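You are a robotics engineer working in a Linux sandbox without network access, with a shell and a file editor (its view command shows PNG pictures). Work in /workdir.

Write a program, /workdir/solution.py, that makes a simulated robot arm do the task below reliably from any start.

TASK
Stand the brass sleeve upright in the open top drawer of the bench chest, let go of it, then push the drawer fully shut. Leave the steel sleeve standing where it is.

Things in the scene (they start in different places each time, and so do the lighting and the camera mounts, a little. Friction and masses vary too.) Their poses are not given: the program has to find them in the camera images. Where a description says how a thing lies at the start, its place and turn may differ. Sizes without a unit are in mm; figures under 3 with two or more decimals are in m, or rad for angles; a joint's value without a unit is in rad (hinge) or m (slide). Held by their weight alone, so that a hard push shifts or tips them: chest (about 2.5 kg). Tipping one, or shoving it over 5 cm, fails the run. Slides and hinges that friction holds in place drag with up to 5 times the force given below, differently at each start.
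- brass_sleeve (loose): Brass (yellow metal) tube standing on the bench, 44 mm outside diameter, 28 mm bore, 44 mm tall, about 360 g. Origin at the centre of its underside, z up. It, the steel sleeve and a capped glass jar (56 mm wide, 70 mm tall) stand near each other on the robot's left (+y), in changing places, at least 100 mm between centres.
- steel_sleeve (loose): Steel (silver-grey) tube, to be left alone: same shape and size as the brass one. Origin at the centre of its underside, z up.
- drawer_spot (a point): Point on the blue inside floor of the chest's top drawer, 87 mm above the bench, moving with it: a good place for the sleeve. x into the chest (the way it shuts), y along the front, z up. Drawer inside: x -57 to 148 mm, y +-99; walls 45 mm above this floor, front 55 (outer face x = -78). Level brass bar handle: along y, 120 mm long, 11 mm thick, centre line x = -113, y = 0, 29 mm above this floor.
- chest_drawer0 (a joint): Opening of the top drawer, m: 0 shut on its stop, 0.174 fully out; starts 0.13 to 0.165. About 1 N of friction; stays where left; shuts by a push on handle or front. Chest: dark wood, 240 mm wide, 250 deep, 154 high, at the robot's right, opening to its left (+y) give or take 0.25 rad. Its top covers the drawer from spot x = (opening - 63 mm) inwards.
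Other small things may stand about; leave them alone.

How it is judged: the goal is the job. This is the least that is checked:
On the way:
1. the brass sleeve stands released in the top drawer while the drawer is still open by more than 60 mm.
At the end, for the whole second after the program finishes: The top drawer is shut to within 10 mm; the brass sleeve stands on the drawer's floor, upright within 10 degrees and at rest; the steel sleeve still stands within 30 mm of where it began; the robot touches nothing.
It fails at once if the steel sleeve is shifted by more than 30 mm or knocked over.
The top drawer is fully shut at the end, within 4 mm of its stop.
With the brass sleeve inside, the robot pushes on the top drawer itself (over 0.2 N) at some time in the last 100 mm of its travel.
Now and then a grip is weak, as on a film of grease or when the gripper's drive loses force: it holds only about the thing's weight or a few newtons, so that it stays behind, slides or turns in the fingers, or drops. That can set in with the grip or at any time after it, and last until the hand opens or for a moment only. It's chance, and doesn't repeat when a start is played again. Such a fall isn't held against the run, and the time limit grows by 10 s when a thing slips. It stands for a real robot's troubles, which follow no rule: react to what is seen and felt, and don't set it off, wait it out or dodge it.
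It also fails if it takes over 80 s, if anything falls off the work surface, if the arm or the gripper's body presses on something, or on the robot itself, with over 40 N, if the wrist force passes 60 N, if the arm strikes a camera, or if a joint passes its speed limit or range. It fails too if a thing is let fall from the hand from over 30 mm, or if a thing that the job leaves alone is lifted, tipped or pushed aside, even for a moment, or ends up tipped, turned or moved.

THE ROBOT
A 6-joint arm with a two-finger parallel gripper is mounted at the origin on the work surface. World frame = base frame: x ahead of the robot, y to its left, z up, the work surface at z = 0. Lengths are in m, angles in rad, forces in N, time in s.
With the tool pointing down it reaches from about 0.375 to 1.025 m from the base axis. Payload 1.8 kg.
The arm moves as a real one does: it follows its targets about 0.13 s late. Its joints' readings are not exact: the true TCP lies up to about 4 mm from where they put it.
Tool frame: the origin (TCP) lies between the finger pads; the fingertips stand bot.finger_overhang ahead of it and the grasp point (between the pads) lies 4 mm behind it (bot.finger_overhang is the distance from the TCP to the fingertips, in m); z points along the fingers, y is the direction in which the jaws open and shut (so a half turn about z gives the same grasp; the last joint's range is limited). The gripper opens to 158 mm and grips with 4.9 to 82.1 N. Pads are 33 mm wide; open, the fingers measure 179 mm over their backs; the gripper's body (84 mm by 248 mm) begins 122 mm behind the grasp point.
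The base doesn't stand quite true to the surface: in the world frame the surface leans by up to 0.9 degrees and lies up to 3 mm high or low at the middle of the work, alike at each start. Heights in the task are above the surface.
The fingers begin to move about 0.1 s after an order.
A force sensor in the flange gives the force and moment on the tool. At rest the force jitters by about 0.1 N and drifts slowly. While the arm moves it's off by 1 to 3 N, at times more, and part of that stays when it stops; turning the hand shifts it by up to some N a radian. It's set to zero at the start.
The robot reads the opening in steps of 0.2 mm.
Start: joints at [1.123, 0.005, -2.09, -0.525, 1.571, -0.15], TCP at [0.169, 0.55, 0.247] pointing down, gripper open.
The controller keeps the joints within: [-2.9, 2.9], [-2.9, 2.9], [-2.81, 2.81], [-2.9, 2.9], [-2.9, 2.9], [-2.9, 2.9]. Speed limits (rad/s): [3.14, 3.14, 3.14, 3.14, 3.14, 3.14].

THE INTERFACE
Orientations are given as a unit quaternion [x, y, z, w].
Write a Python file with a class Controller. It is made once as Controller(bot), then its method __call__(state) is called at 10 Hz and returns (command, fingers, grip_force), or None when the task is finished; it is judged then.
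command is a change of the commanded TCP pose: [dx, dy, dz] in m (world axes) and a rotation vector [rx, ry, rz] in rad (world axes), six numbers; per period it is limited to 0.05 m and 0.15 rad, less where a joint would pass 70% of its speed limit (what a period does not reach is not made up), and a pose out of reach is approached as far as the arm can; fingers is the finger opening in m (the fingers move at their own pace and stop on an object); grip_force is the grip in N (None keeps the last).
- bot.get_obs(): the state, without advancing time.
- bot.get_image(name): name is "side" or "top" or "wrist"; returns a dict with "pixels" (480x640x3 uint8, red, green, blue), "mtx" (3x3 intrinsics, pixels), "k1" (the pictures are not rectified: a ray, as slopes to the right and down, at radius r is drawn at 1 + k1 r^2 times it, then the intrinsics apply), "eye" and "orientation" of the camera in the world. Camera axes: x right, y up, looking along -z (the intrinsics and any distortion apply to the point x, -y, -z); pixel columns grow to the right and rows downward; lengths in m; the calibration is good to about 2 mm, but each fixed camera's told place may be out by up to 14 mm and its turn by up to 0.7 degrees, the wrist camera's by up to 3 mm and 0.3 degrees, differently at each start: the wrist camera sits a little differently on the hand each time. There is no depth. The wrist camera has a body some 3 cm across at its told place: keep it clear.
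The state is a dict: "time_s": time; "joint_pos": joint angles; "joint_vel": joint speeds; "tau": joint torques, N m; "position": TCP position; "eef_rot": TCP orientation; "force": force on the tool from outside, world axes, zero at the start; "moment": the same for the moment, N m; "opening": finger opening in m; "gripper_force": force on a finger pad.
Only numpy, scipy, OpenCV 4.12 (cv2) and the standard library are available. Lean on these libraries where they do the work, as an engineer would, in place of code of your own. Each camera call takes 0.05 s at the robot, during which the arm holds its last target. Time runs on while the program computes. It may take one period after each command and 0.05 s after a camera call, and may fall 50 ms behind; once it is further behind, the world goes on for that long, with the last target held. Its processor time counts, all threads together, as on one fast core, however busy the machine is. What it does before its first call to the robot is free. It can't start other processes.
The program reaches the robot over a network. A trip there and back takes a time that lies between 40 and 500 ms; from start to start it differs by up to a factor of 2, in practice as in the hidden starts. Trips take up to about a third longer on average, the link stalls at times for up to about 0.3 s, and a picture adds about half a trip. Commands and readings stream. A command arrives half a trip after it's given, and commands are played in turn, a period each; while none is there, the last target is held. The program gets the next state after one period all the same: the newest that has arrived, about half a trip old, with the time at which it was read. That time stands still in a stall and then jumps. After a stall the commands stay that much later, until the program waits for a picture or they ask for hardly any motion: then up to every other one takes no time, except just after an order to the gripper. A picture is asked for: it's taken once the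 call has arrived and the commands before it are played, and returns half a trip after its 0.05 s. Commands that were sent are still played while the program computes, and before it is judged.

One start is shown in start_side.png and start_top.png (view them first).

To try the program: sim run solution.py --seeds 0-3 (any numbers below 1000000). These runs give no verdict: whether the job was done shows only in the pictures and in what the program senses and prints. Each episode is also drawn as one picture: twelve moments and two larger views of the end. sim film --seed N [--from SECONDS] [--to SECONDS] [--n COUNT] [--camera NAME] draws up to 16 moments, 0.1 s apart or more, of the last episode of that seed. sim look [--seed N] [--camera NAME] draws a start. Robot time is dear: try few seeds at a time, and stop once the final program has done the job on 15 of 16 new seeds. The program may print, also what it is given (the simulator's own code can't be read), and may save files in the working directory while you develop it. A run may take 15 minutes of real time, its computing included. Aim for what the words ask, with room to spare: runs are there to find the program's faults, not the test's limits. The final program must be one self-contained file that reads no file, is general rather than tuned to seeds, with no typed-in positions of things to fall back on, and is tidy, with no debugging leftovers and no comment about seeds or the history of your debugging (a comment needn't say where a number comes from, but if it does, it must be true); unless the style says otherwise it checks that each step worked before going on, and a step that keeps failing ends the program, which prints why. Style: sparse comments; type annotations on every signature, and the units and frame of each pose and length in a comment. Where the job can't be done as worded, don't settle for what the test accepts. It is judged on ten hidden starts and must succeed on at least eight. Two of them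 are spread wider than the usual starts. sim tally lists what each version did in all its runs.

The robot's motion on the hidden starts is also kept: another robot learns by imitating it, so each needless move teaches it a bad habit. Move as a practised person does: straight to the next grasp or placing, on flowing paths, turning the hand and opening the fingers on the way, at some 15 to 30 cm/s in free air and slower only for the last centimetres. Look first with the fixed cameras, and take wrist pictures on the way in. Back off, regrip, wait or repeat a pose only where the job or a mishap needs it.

View /workdir/start_side.png

View /workdir/start_top.png

```bash
cd /workdir; ls -la; sim --help; sim run --help; sim look --help; sim film --help; nproc; python3 -c "import cv2,scipy,numpy;print(cv2.__version__,scipy.__version__,numpy.__version__)"
```

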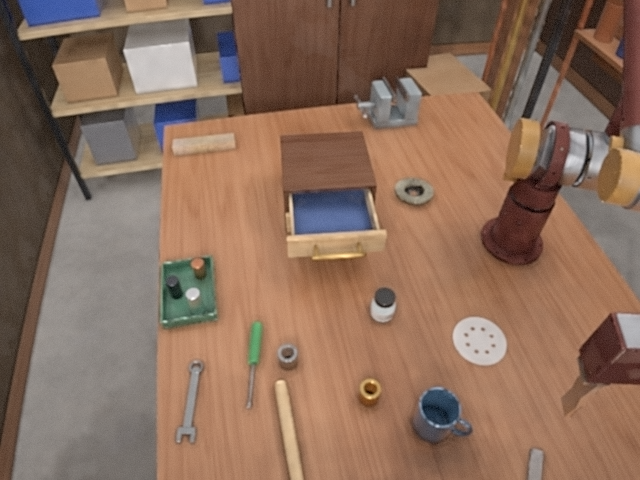

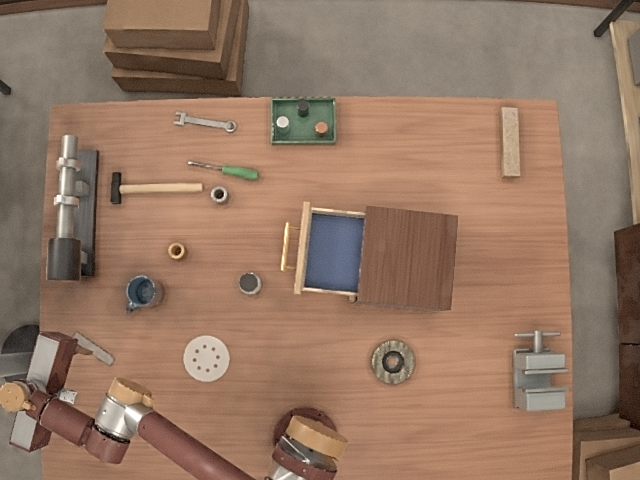

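```text
total 868
drwxr-xr-x  3 agent agent   4096 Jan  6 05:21 .
drwxr-xr-x 23 root  root    4096 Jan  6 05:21 ..
drwxr-xr-x  2 agent agent   4096 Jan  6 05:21 pics
-rw-r--r--  1 agent agent 439611 Jan  1  1970 start_side.png
-rw-r--r--  1 agent agent 432364 Jan  1  1970 start_top.png
usage: sim [-h] {run,look,film,tally} ...

positional arguments:
  {run,look,film,tally}

options:
  -h, --help            show this help message and exit
usage: sim run [-h] [--seeds SEEDS] [--film] program

positional arguments:
  program

options:
  -h, --help     show this help message and exit
  --seeds SEEDS
  --film
usage: sim look [-h] [--seed SEED] [--camera CAMERA]

options:
  -h, --help       show this help message and exit
  --seed SEED
  --camera CAMERA
usage: sim film [-h] [--seed SEED] [--from START] [--to STOP] [--n N]
                [--camera CAMERA]

options:
  -h, --help       show this help message and exit
  --seed SEED
  --from START
  --to STOP
  --n N
  --camera CAMERA
4
4.12.0 1.16.1 2.3.5
```

```bash
cd /workdir; mkdir -p data; cat > probe.py <<'E'
import pickle, time, numpy as np, os
class Controller:
    def __init__(s, bot):
        s.bot=bot
        o=bot.get_obs(); print(o, bot.finger_overhang, [a for a in dir(bot) if a[0]!='_'])
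        d={}
        for n in ("top","side","wrist"):
            d[n]=bot.get_image(n); print(n,bot.get_obs()['time_s'],{k:v for k,v in d[n].items() if k!='pixels'})
        d['obs']=o
        pickle.dump(d,open('data/start_%d.pkl'%(time.time()*1000),'wb'))
    def __call__(s,st): return None
E
sim run probe.py --seeds 0-1; ls data pics; sim look --seed 2; sim tally
```

```text
seed 0: ran (2.42 s)
  peaks (forces smoothed over 0.04 s; joint_speed as a share of its limit): {'wrist_N': 0.73, 'joint_speed': 0.0}
  printed:
    {'time_s': 0.0, 'joint_pos': array([ 1.12266595,  0.00558394, -2.09973451, -0.51870962,  1.57101183,
           -0.15051106]), 'joint_vel': array([-0.00391044,  0.00715507, -0.0077134 ,  0.0052273 , -0.00487356,
            0.00037983]), 'tau': array([-2.75784133e-01, -3.85542049e+01,  2.35847974e+01, -5.40827618e+00,
           -3.76349575e-02,  2.42994286e-02]), 'position': array([0.16563454, 0.5436968 , 0.23990934]), 'eef_rot': array([ 0.80410378,  0.59443636, -0.00704075,  0.00359819]), 'force': array([0., 0., 0.]), 'moment': array([-4.98277499e-05, -7.01092360e-04,  4.24098060e-04]), 'gripper_force': 0.0, 'opening': 0.157765} 0.008 ['PlanningError', 'finger_overhang', 'get_image', 'get_obs']
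    top 0.275 {'mtx': array([[637.30320411,   0.        , 314.10617714],
           [  0.        , 637.30320411, 241.45945101],
           [  0.        ,   0.        ,   1.        ]]), 'k1': -0.22731618163678102, 'eye': array([ 0.35379456, -0.05610433,  1.6995969 ]), 'orientation': array([-0.0405618 ,  0.03694267,  0.71074871, -0.70130325])}
    side 0.6417 {'mtx': array([[461.74447423,   0.        , 319.32408633],
           [  0.        , 461.74447423, 238.97056598],
           [  0.        ,   0.        ,   1.        ]]), 'k1': -0.1034443866770146, 'eye': array([0.71539319, 0.69206544, 0.91767994]), 'orientation': array([0.05331393, 0.35412675, 0.92917022, 0.09162184])}
    wrist 1.0083 {'mtx': array([[492.59463729,   0.        , 328.14901635],
           [  0.        , 492.59463729, 239.85527244],
           [  0.        ,   0.        ,   1.        ]]), 'k1': -0.12429542548795669, 'eye': array([0.16658754, 0.6214204 , 0.45719603]), 'orientation': array([-0.11103484,  0.01769722, -0.14677027,  0.98275967])}
seed 1: ran (2.57 s)
  peaks (forces smoothed over 0.04 s; joint_speed as a share of its limit): {'wrist_N': 0.73, 'joint_speed': 0.0}
  printed:
    {'time_s': 0.0, 'joint_pos': array([ 1.1226705 ,  0.00558811, -2.09974086, -0.51871415,  1.57101312,
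           -0.15049903]), 'joint_vel': array([-0.00431568,  0.00744074, -0.00762697,  0.0054468 , -0.00374591,
            0.00089115]), 'tau': array([-2.62577853e-01, -3.86340632e+01,  2.36149387e+01, -5.39923214e+00,
            2.96613063e-02,  5.66512028e-02]), 'position': array([0.16563077, 0.54369576, 0.23990433]), 'eef_rot': array([ 0.80410599,  0.59443333, -0.00704367,  0.00359907]), 'force': array([0., 0., 0.]), 'moment': array([0.00812606, 0.00541706, 0.00306199]), 'gripper_force': 0.0, 'opening': 0.157765} 0.008 ['PlanningError', 'finger_overhang', 'get_image', 'get_obs']
    top 0.2833 {'mtx': array([[637.30320411,   0.        , 314.10617714],
           [  0.        , 637.30320411, 241.45945101],
           [  0.        ,   0.        ,   1.        ]]), 'k1': -0.22731618163678102, 'eye': array([ 0.32569112, -0.04292631,  1.71537426]), 'orientation': array([-0.04556534,  0.0360338 ,  0.71331712, -0.6984297 ])}
    side 0.7083 {'mtx': array([[461.74447423,   0.        , 319.32408633],
           [  0.        , 461.74447423, 238.97056598],
           [  0.        ,   0.        ,   1.        ]]), 'k1': -0.1034443866770146, 'eye': array([0.71502149, 0.70580018, 0.93422554]), 'orientation': array([0.04467379, 0.35431062, 0.92682887, 0.11600211])}
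    wrist 1.15 {'mtx': array([[492.59463729,   0.        , 328.14901635],
           [  0.        , 492.59463729, 239.85527244],
           [  0.        ,   0.        ,   1.        ]]), 'k1': -0.12429542548795669, 'eye': array([0.16659734, 0.62146708, 0.45740058]), 'orientation': array([-0.11084269,  0.01764077, -0.14677043,  0.98278235])}
2 run
data:
start_1799212937250.pkl
start_1799212937363.pkl

pics:
picture: /workdir/pics/look_1.png
version 1, probe.py: 2 runs, on seeds 0-1; peak wrist force 1 N, highest fall 0 mm, largest shift of a thing to be left alone 0 mm
The program as it stands hasn't run.
```

```bash
cd /workdir; sed -i 's/; print(o.*$//; s/; print(n,.*$//' probe.py; sim run probe.py --seeds 2-13 | grep -v peaks; cat > mont.py <<'E'
import pickle,glob,cv2,numpy as np
fs=sorted(glob.glob('data/start_*.pkl'))
D=[pickle.load(open(f,'rb')) for f in fs]
for n in ('top','side','wrist'):
    ims=[d[n]['pixels'][...,::-1] for d in D][:12]
    cv2.imwrite(f'pics/m_{n}.png',np.vstack([np.hstack(ims[i:i+3]) for i in range(0,12,3)]))
for d in D: print(d['top']['eye'],d['side']['eye'])
E
python3 mont.py
```

View /workdir/pics/m_top.png

View /workdir/pics/m_side.png

View /workdir/pics/m_wrist.png

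```text
seed 2: ran (2.43 s)
seed 3: ran (2.6 s)
seed 4: ran (2.28 s)
seed 5: ran (2.37 s)
seed 6: ran (2.23 s)
seed 7: ran (2.46 s)
seed 8: ran (2.56 s)
seed 9: ran (2.67 s)
seed 10: ran (2.63 s)
seed 11: ran (2.63 s)
seed 12: ran (2.6 s)
seed 13: ran (2.28 s)
12 run
[ 0.35379456 -0.05610433  1.6995969 ] [0.71539319 0.69206544 0.91767994]
[ 0.32569112 -0.04292631  1.71537426] [0.71502149 0.70580018 0.93422554]
[ 0.34415882 -0.03037447  1.73104969] [0.71457066 0.7136579  0.95789721]
[ 0.32985009 -0.05639981  1.71281519] [0.73011822 0.67468844 0.94840486]
[ 0.34147798 -0.0342224   1.70384943] [0.69304927 0.70241051 0.94289196]
[ 0.35727188 -0.045856    1.72779848] [0.69481692 0.72355991 0.92258845]
[ 0.36490835 -0.05822514  1.71148477] [0.71253517 0.70149883 0.93759124]
[ 0.32259398 -0.05591603  1.7001604 ] [0.69601617 0.69272583 0.94252348]
[ 0.36101872 -0.04091768  1.71804681] [0.72720285 0.68971402 0.96260178]
[ 0.34625832 -0.04149759  1.72312163] [0.7272583  0.71104059 0.93766723]
[ 0.36833624 -0.05790201  1.72489455] [0.73011507 0.71900547 0.96056713]
[ 0.34490523 -0.03573448  1.70749515] [0.69617133 0.71400754 0.95760379]
[ 0.33348898 -0.05360396  1.72839456] [0.72558891 0.68890523 0.96881281]
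[ 0.36581681 -0.0456752   1.7270842 ] [0.70369959 0.69730245 0.95651733]
```

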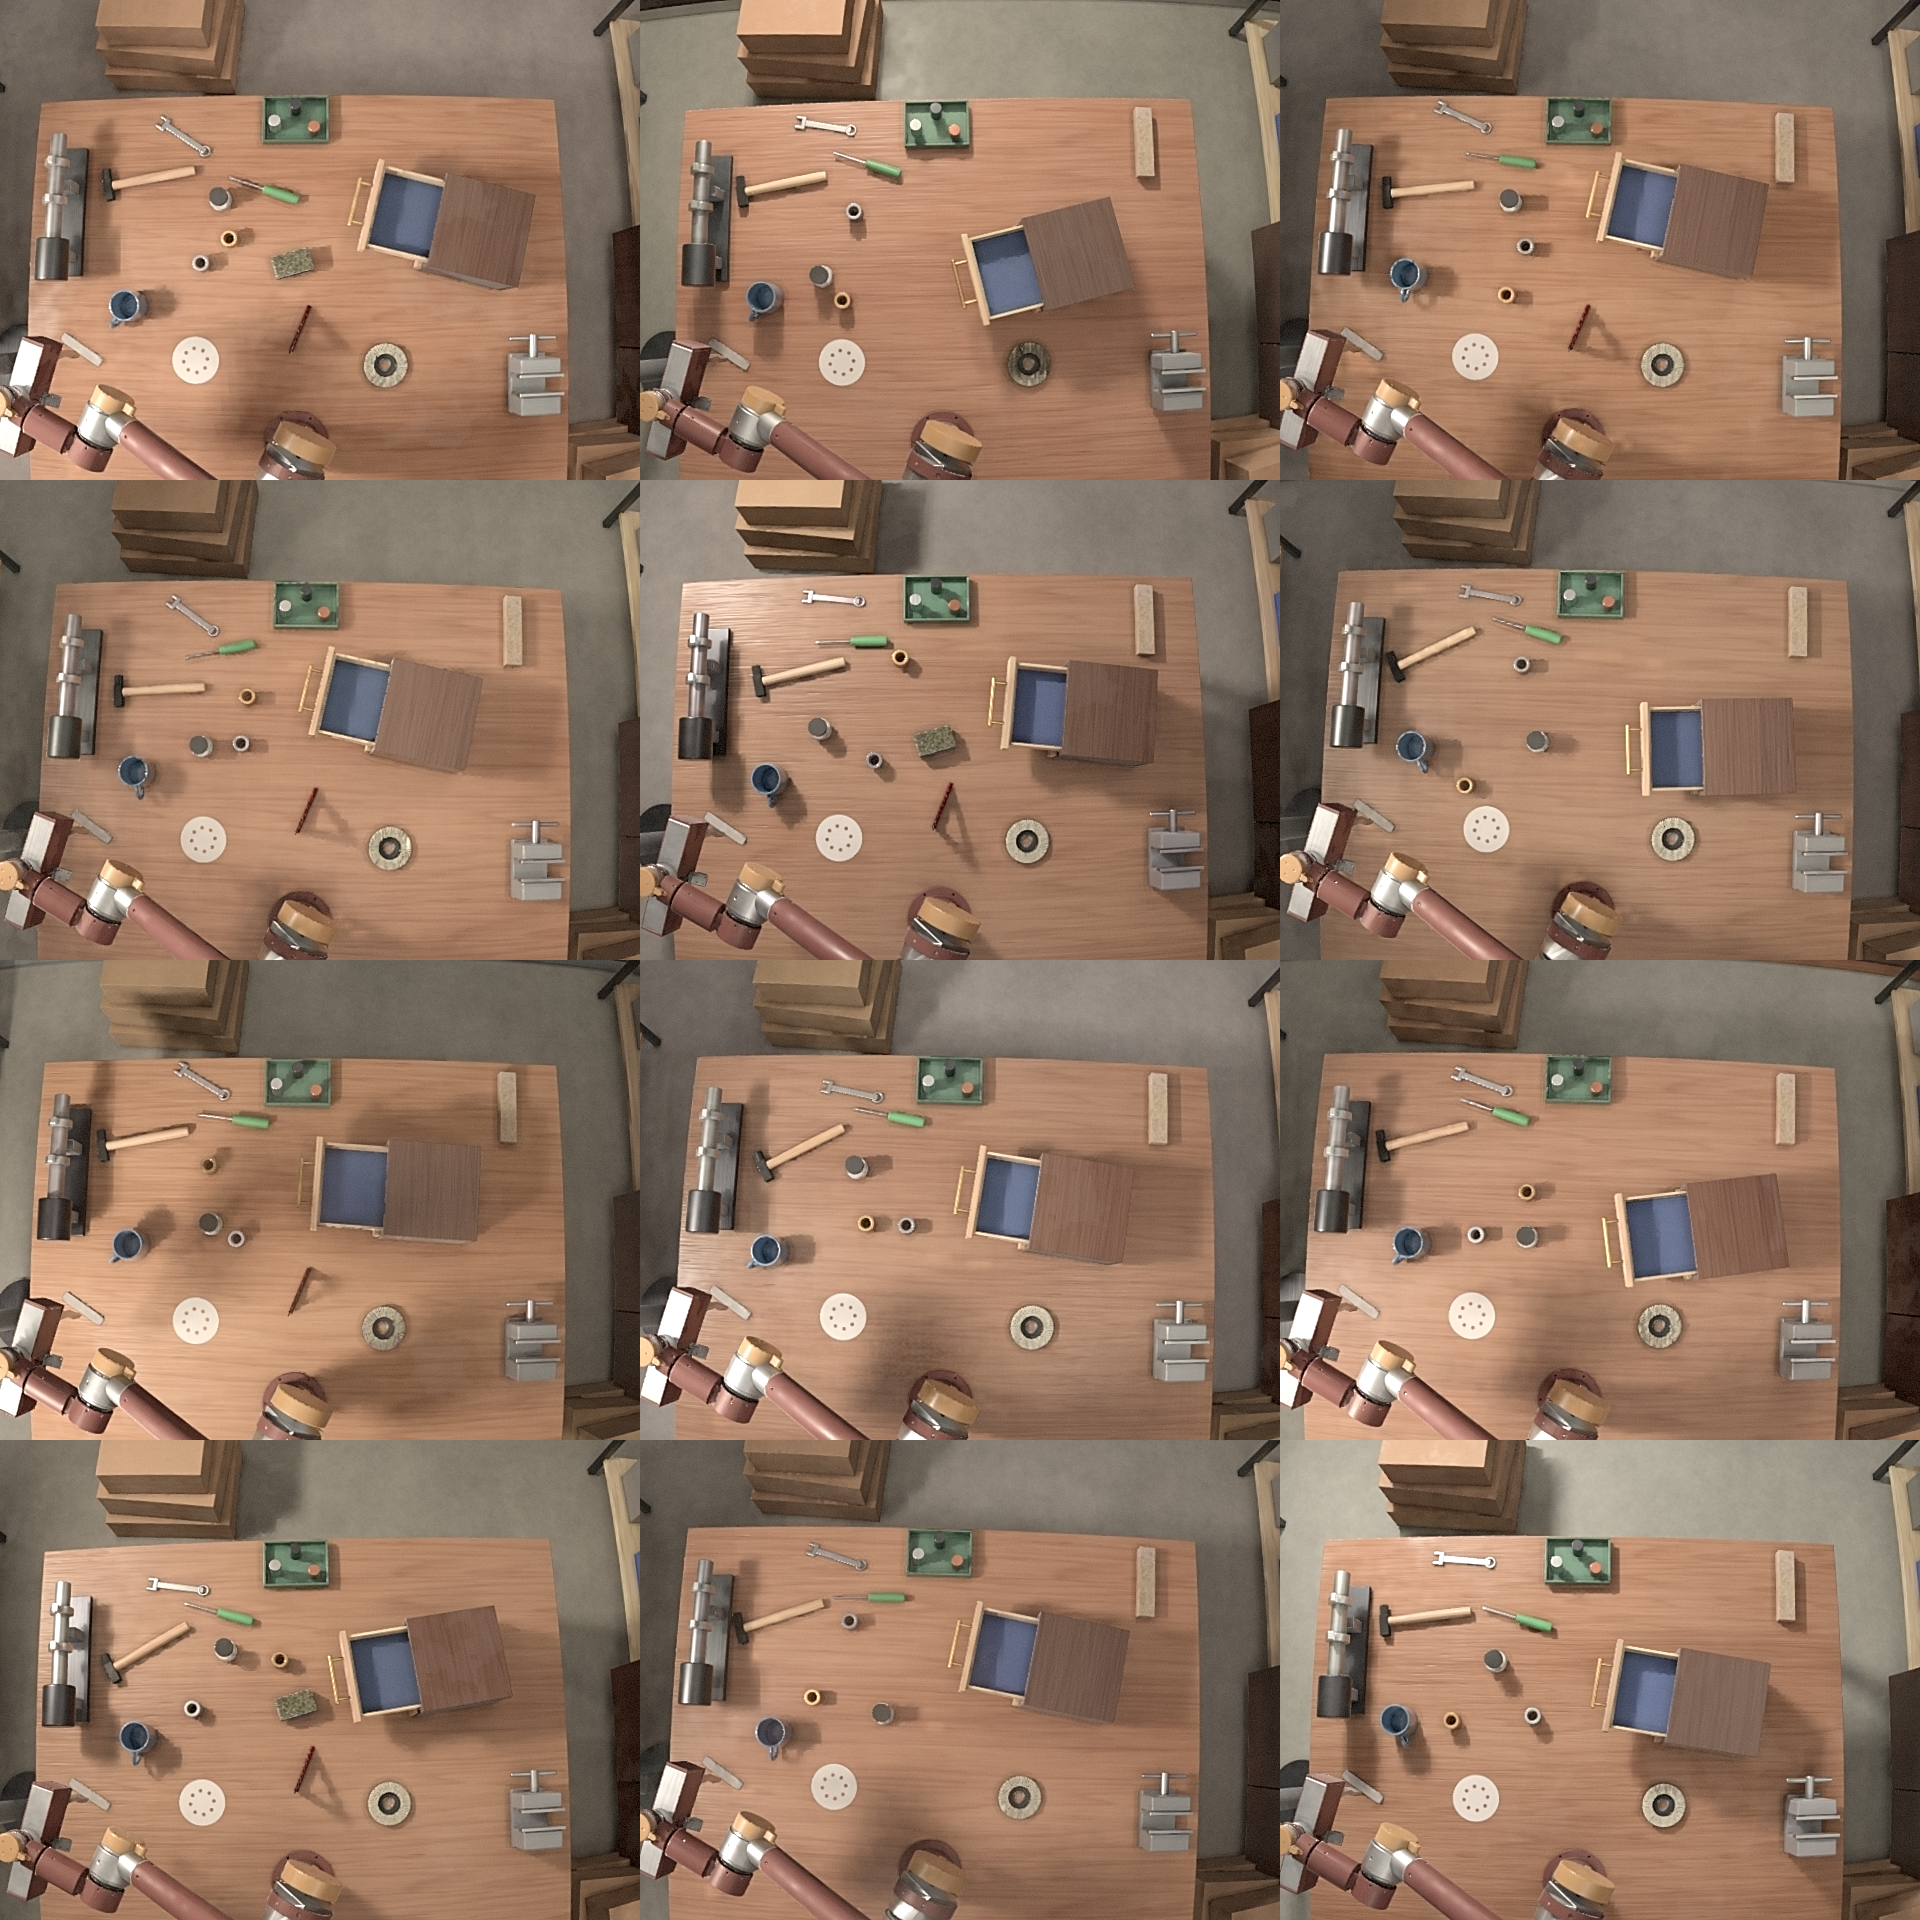

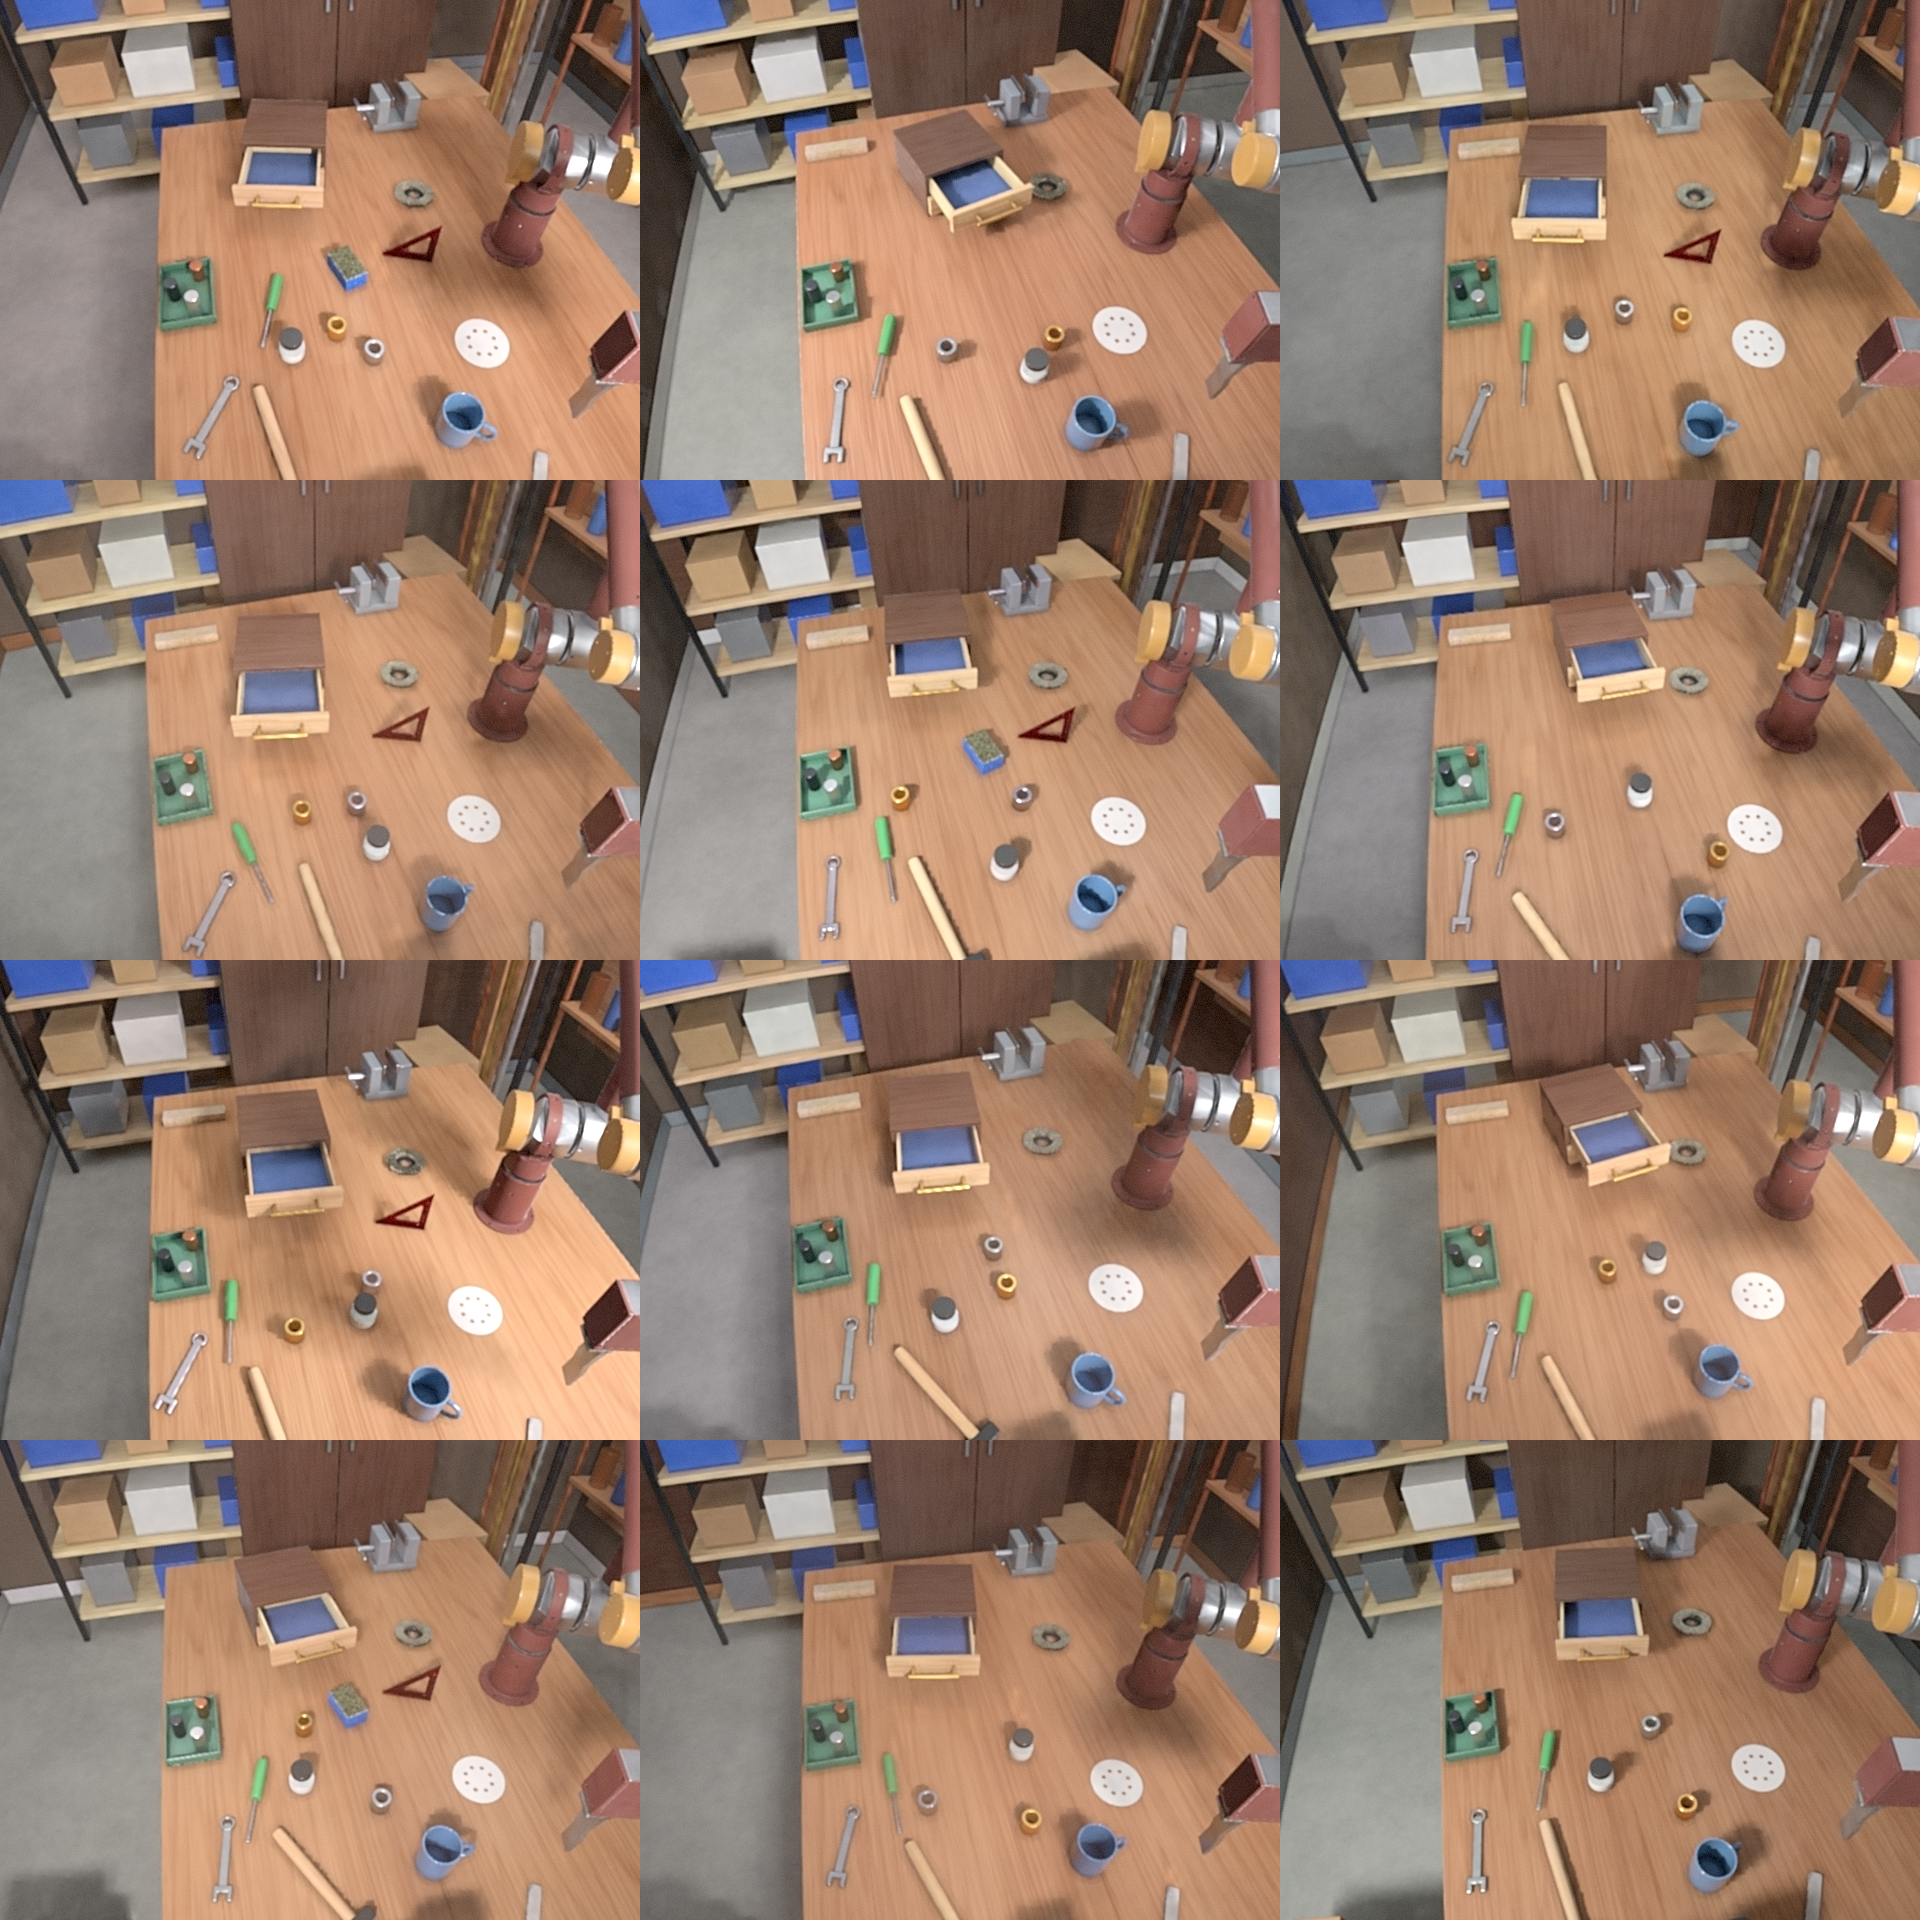

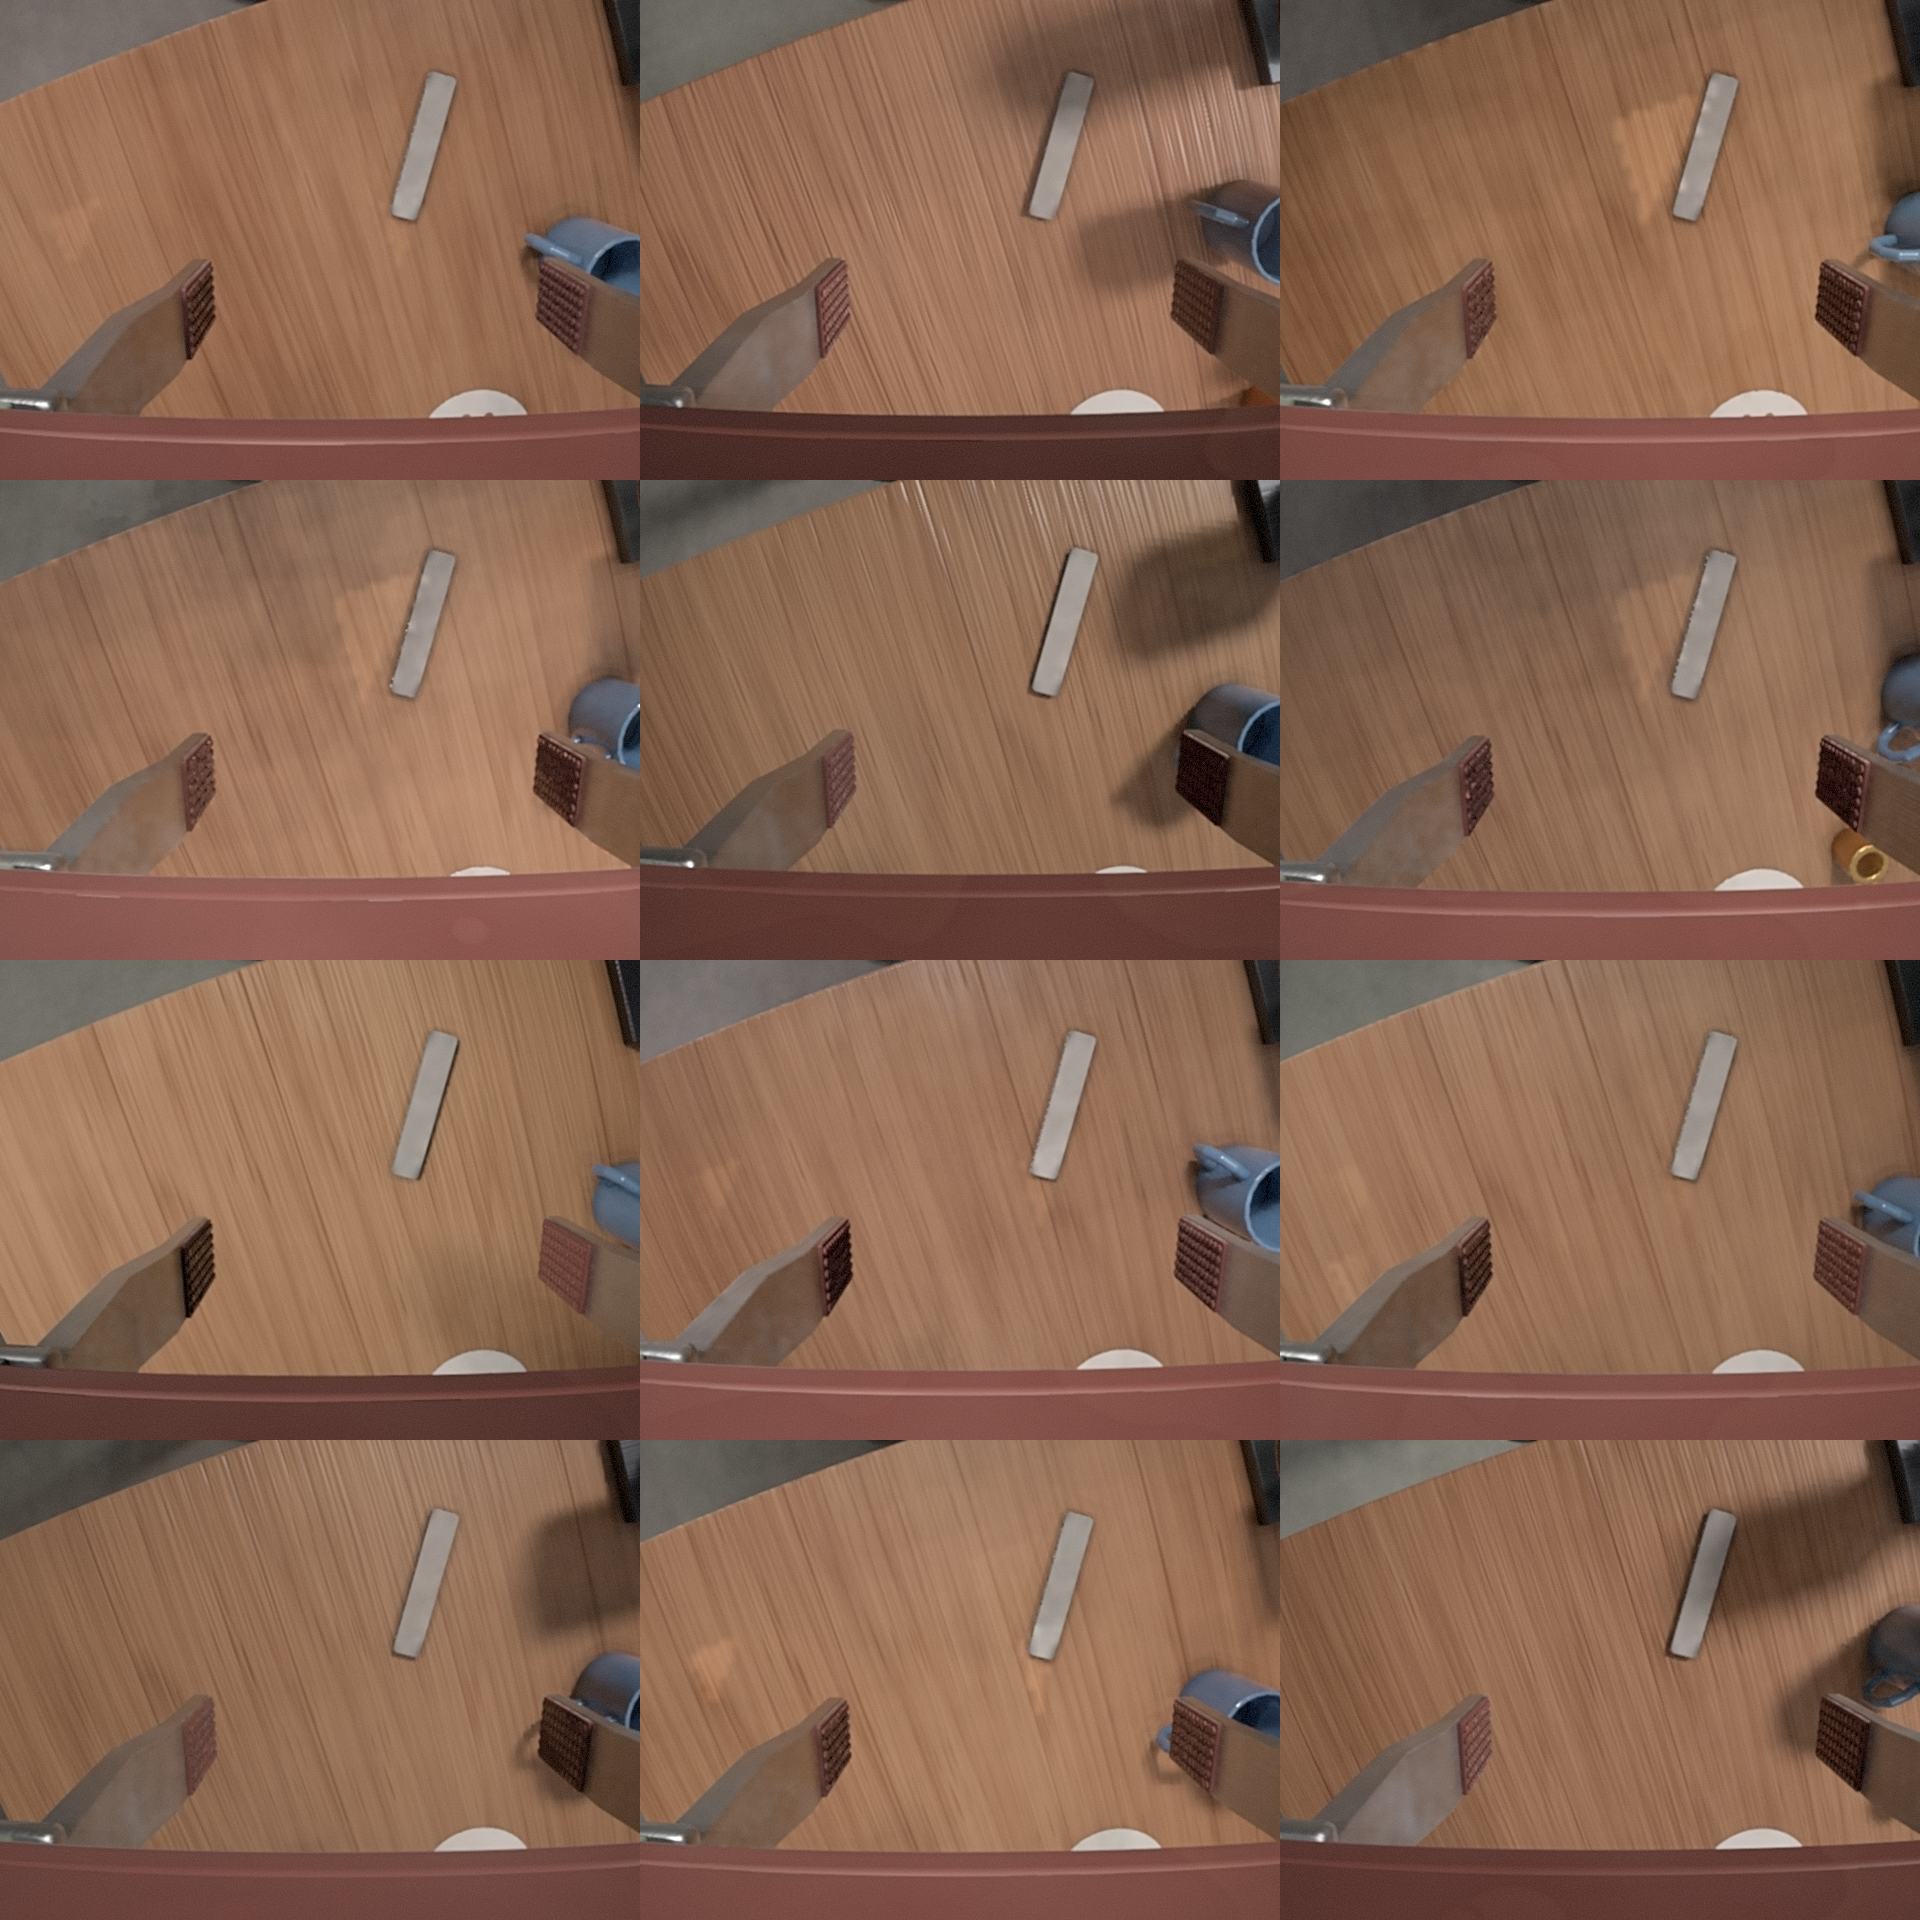

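```bash
cd /workdir; cat > common.py <<'E'
import pickle,glob,cv2,numpy as np
from scipy.spatial.transform import Rotation as R
D=[pickle.load(open(f,'rb')) for f in sorted(glob.glob('data/start_*.pkl'))]
def proj(im,P):
    c=(np.asarray(P)-im['eye'])@R.from_quat(im['orientation']).as_matrix()
    s=np.stack([c[...,0]/-c[...,2],c[...,1]/c[...,2]],-1)
    s=s*(1+im['k1']*(s**2).sum(-1,keepdims=True))
    return s*im['mtx'][0,0]+im['mtx'][:2,2]
def rect(im,z,x0,x1,y0,y1,res):
    X,Y=np.meshgrid(np.arange(x1,x0,-res),np.arange(y1,y0,-res),indexing='ij')
    uv=proj(im,np.stack([X,Y,0*X+z],-1)).astype(np.float32)
    return cv2.remap(im['pixels'],uv[...,0],uv[...,1],cv2.INTER_CUBIC)
E
cat > z.py <<'E'
from common import *
rows=[]
for i in (0,4,6,9):
    rows.append(np.hstack([rect(D[i][n],.044,.3,.85,-.3,.5,.001) for n in('top','side')]))
cv2.imwrite('pics/z.png',np.vstack(rows)[...,::-1])
d=D[0];Rt=R.from_quat(d['obs']['eef_rot'])
print(Rt.inv().apply(d['wrist']['eye']-d['obs']['position']),(Rt.inv()*R.from_quat(d['wrist']['orientation'])).as_matrix())
E
python3 z.py
```

View /workdir/pics/z.png

```text
[ 0.07118761 -0.02244396 -0.21836659] [[ 8.88364137e-04  9.78084861e-01  2.08204745e-01]
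 [ 9.99999523e-01 -7.84189457e-04 -5.82887182e-04]
 [-4.06841162e-04  2.08205163e-01 -9.78085091e-01]]
```

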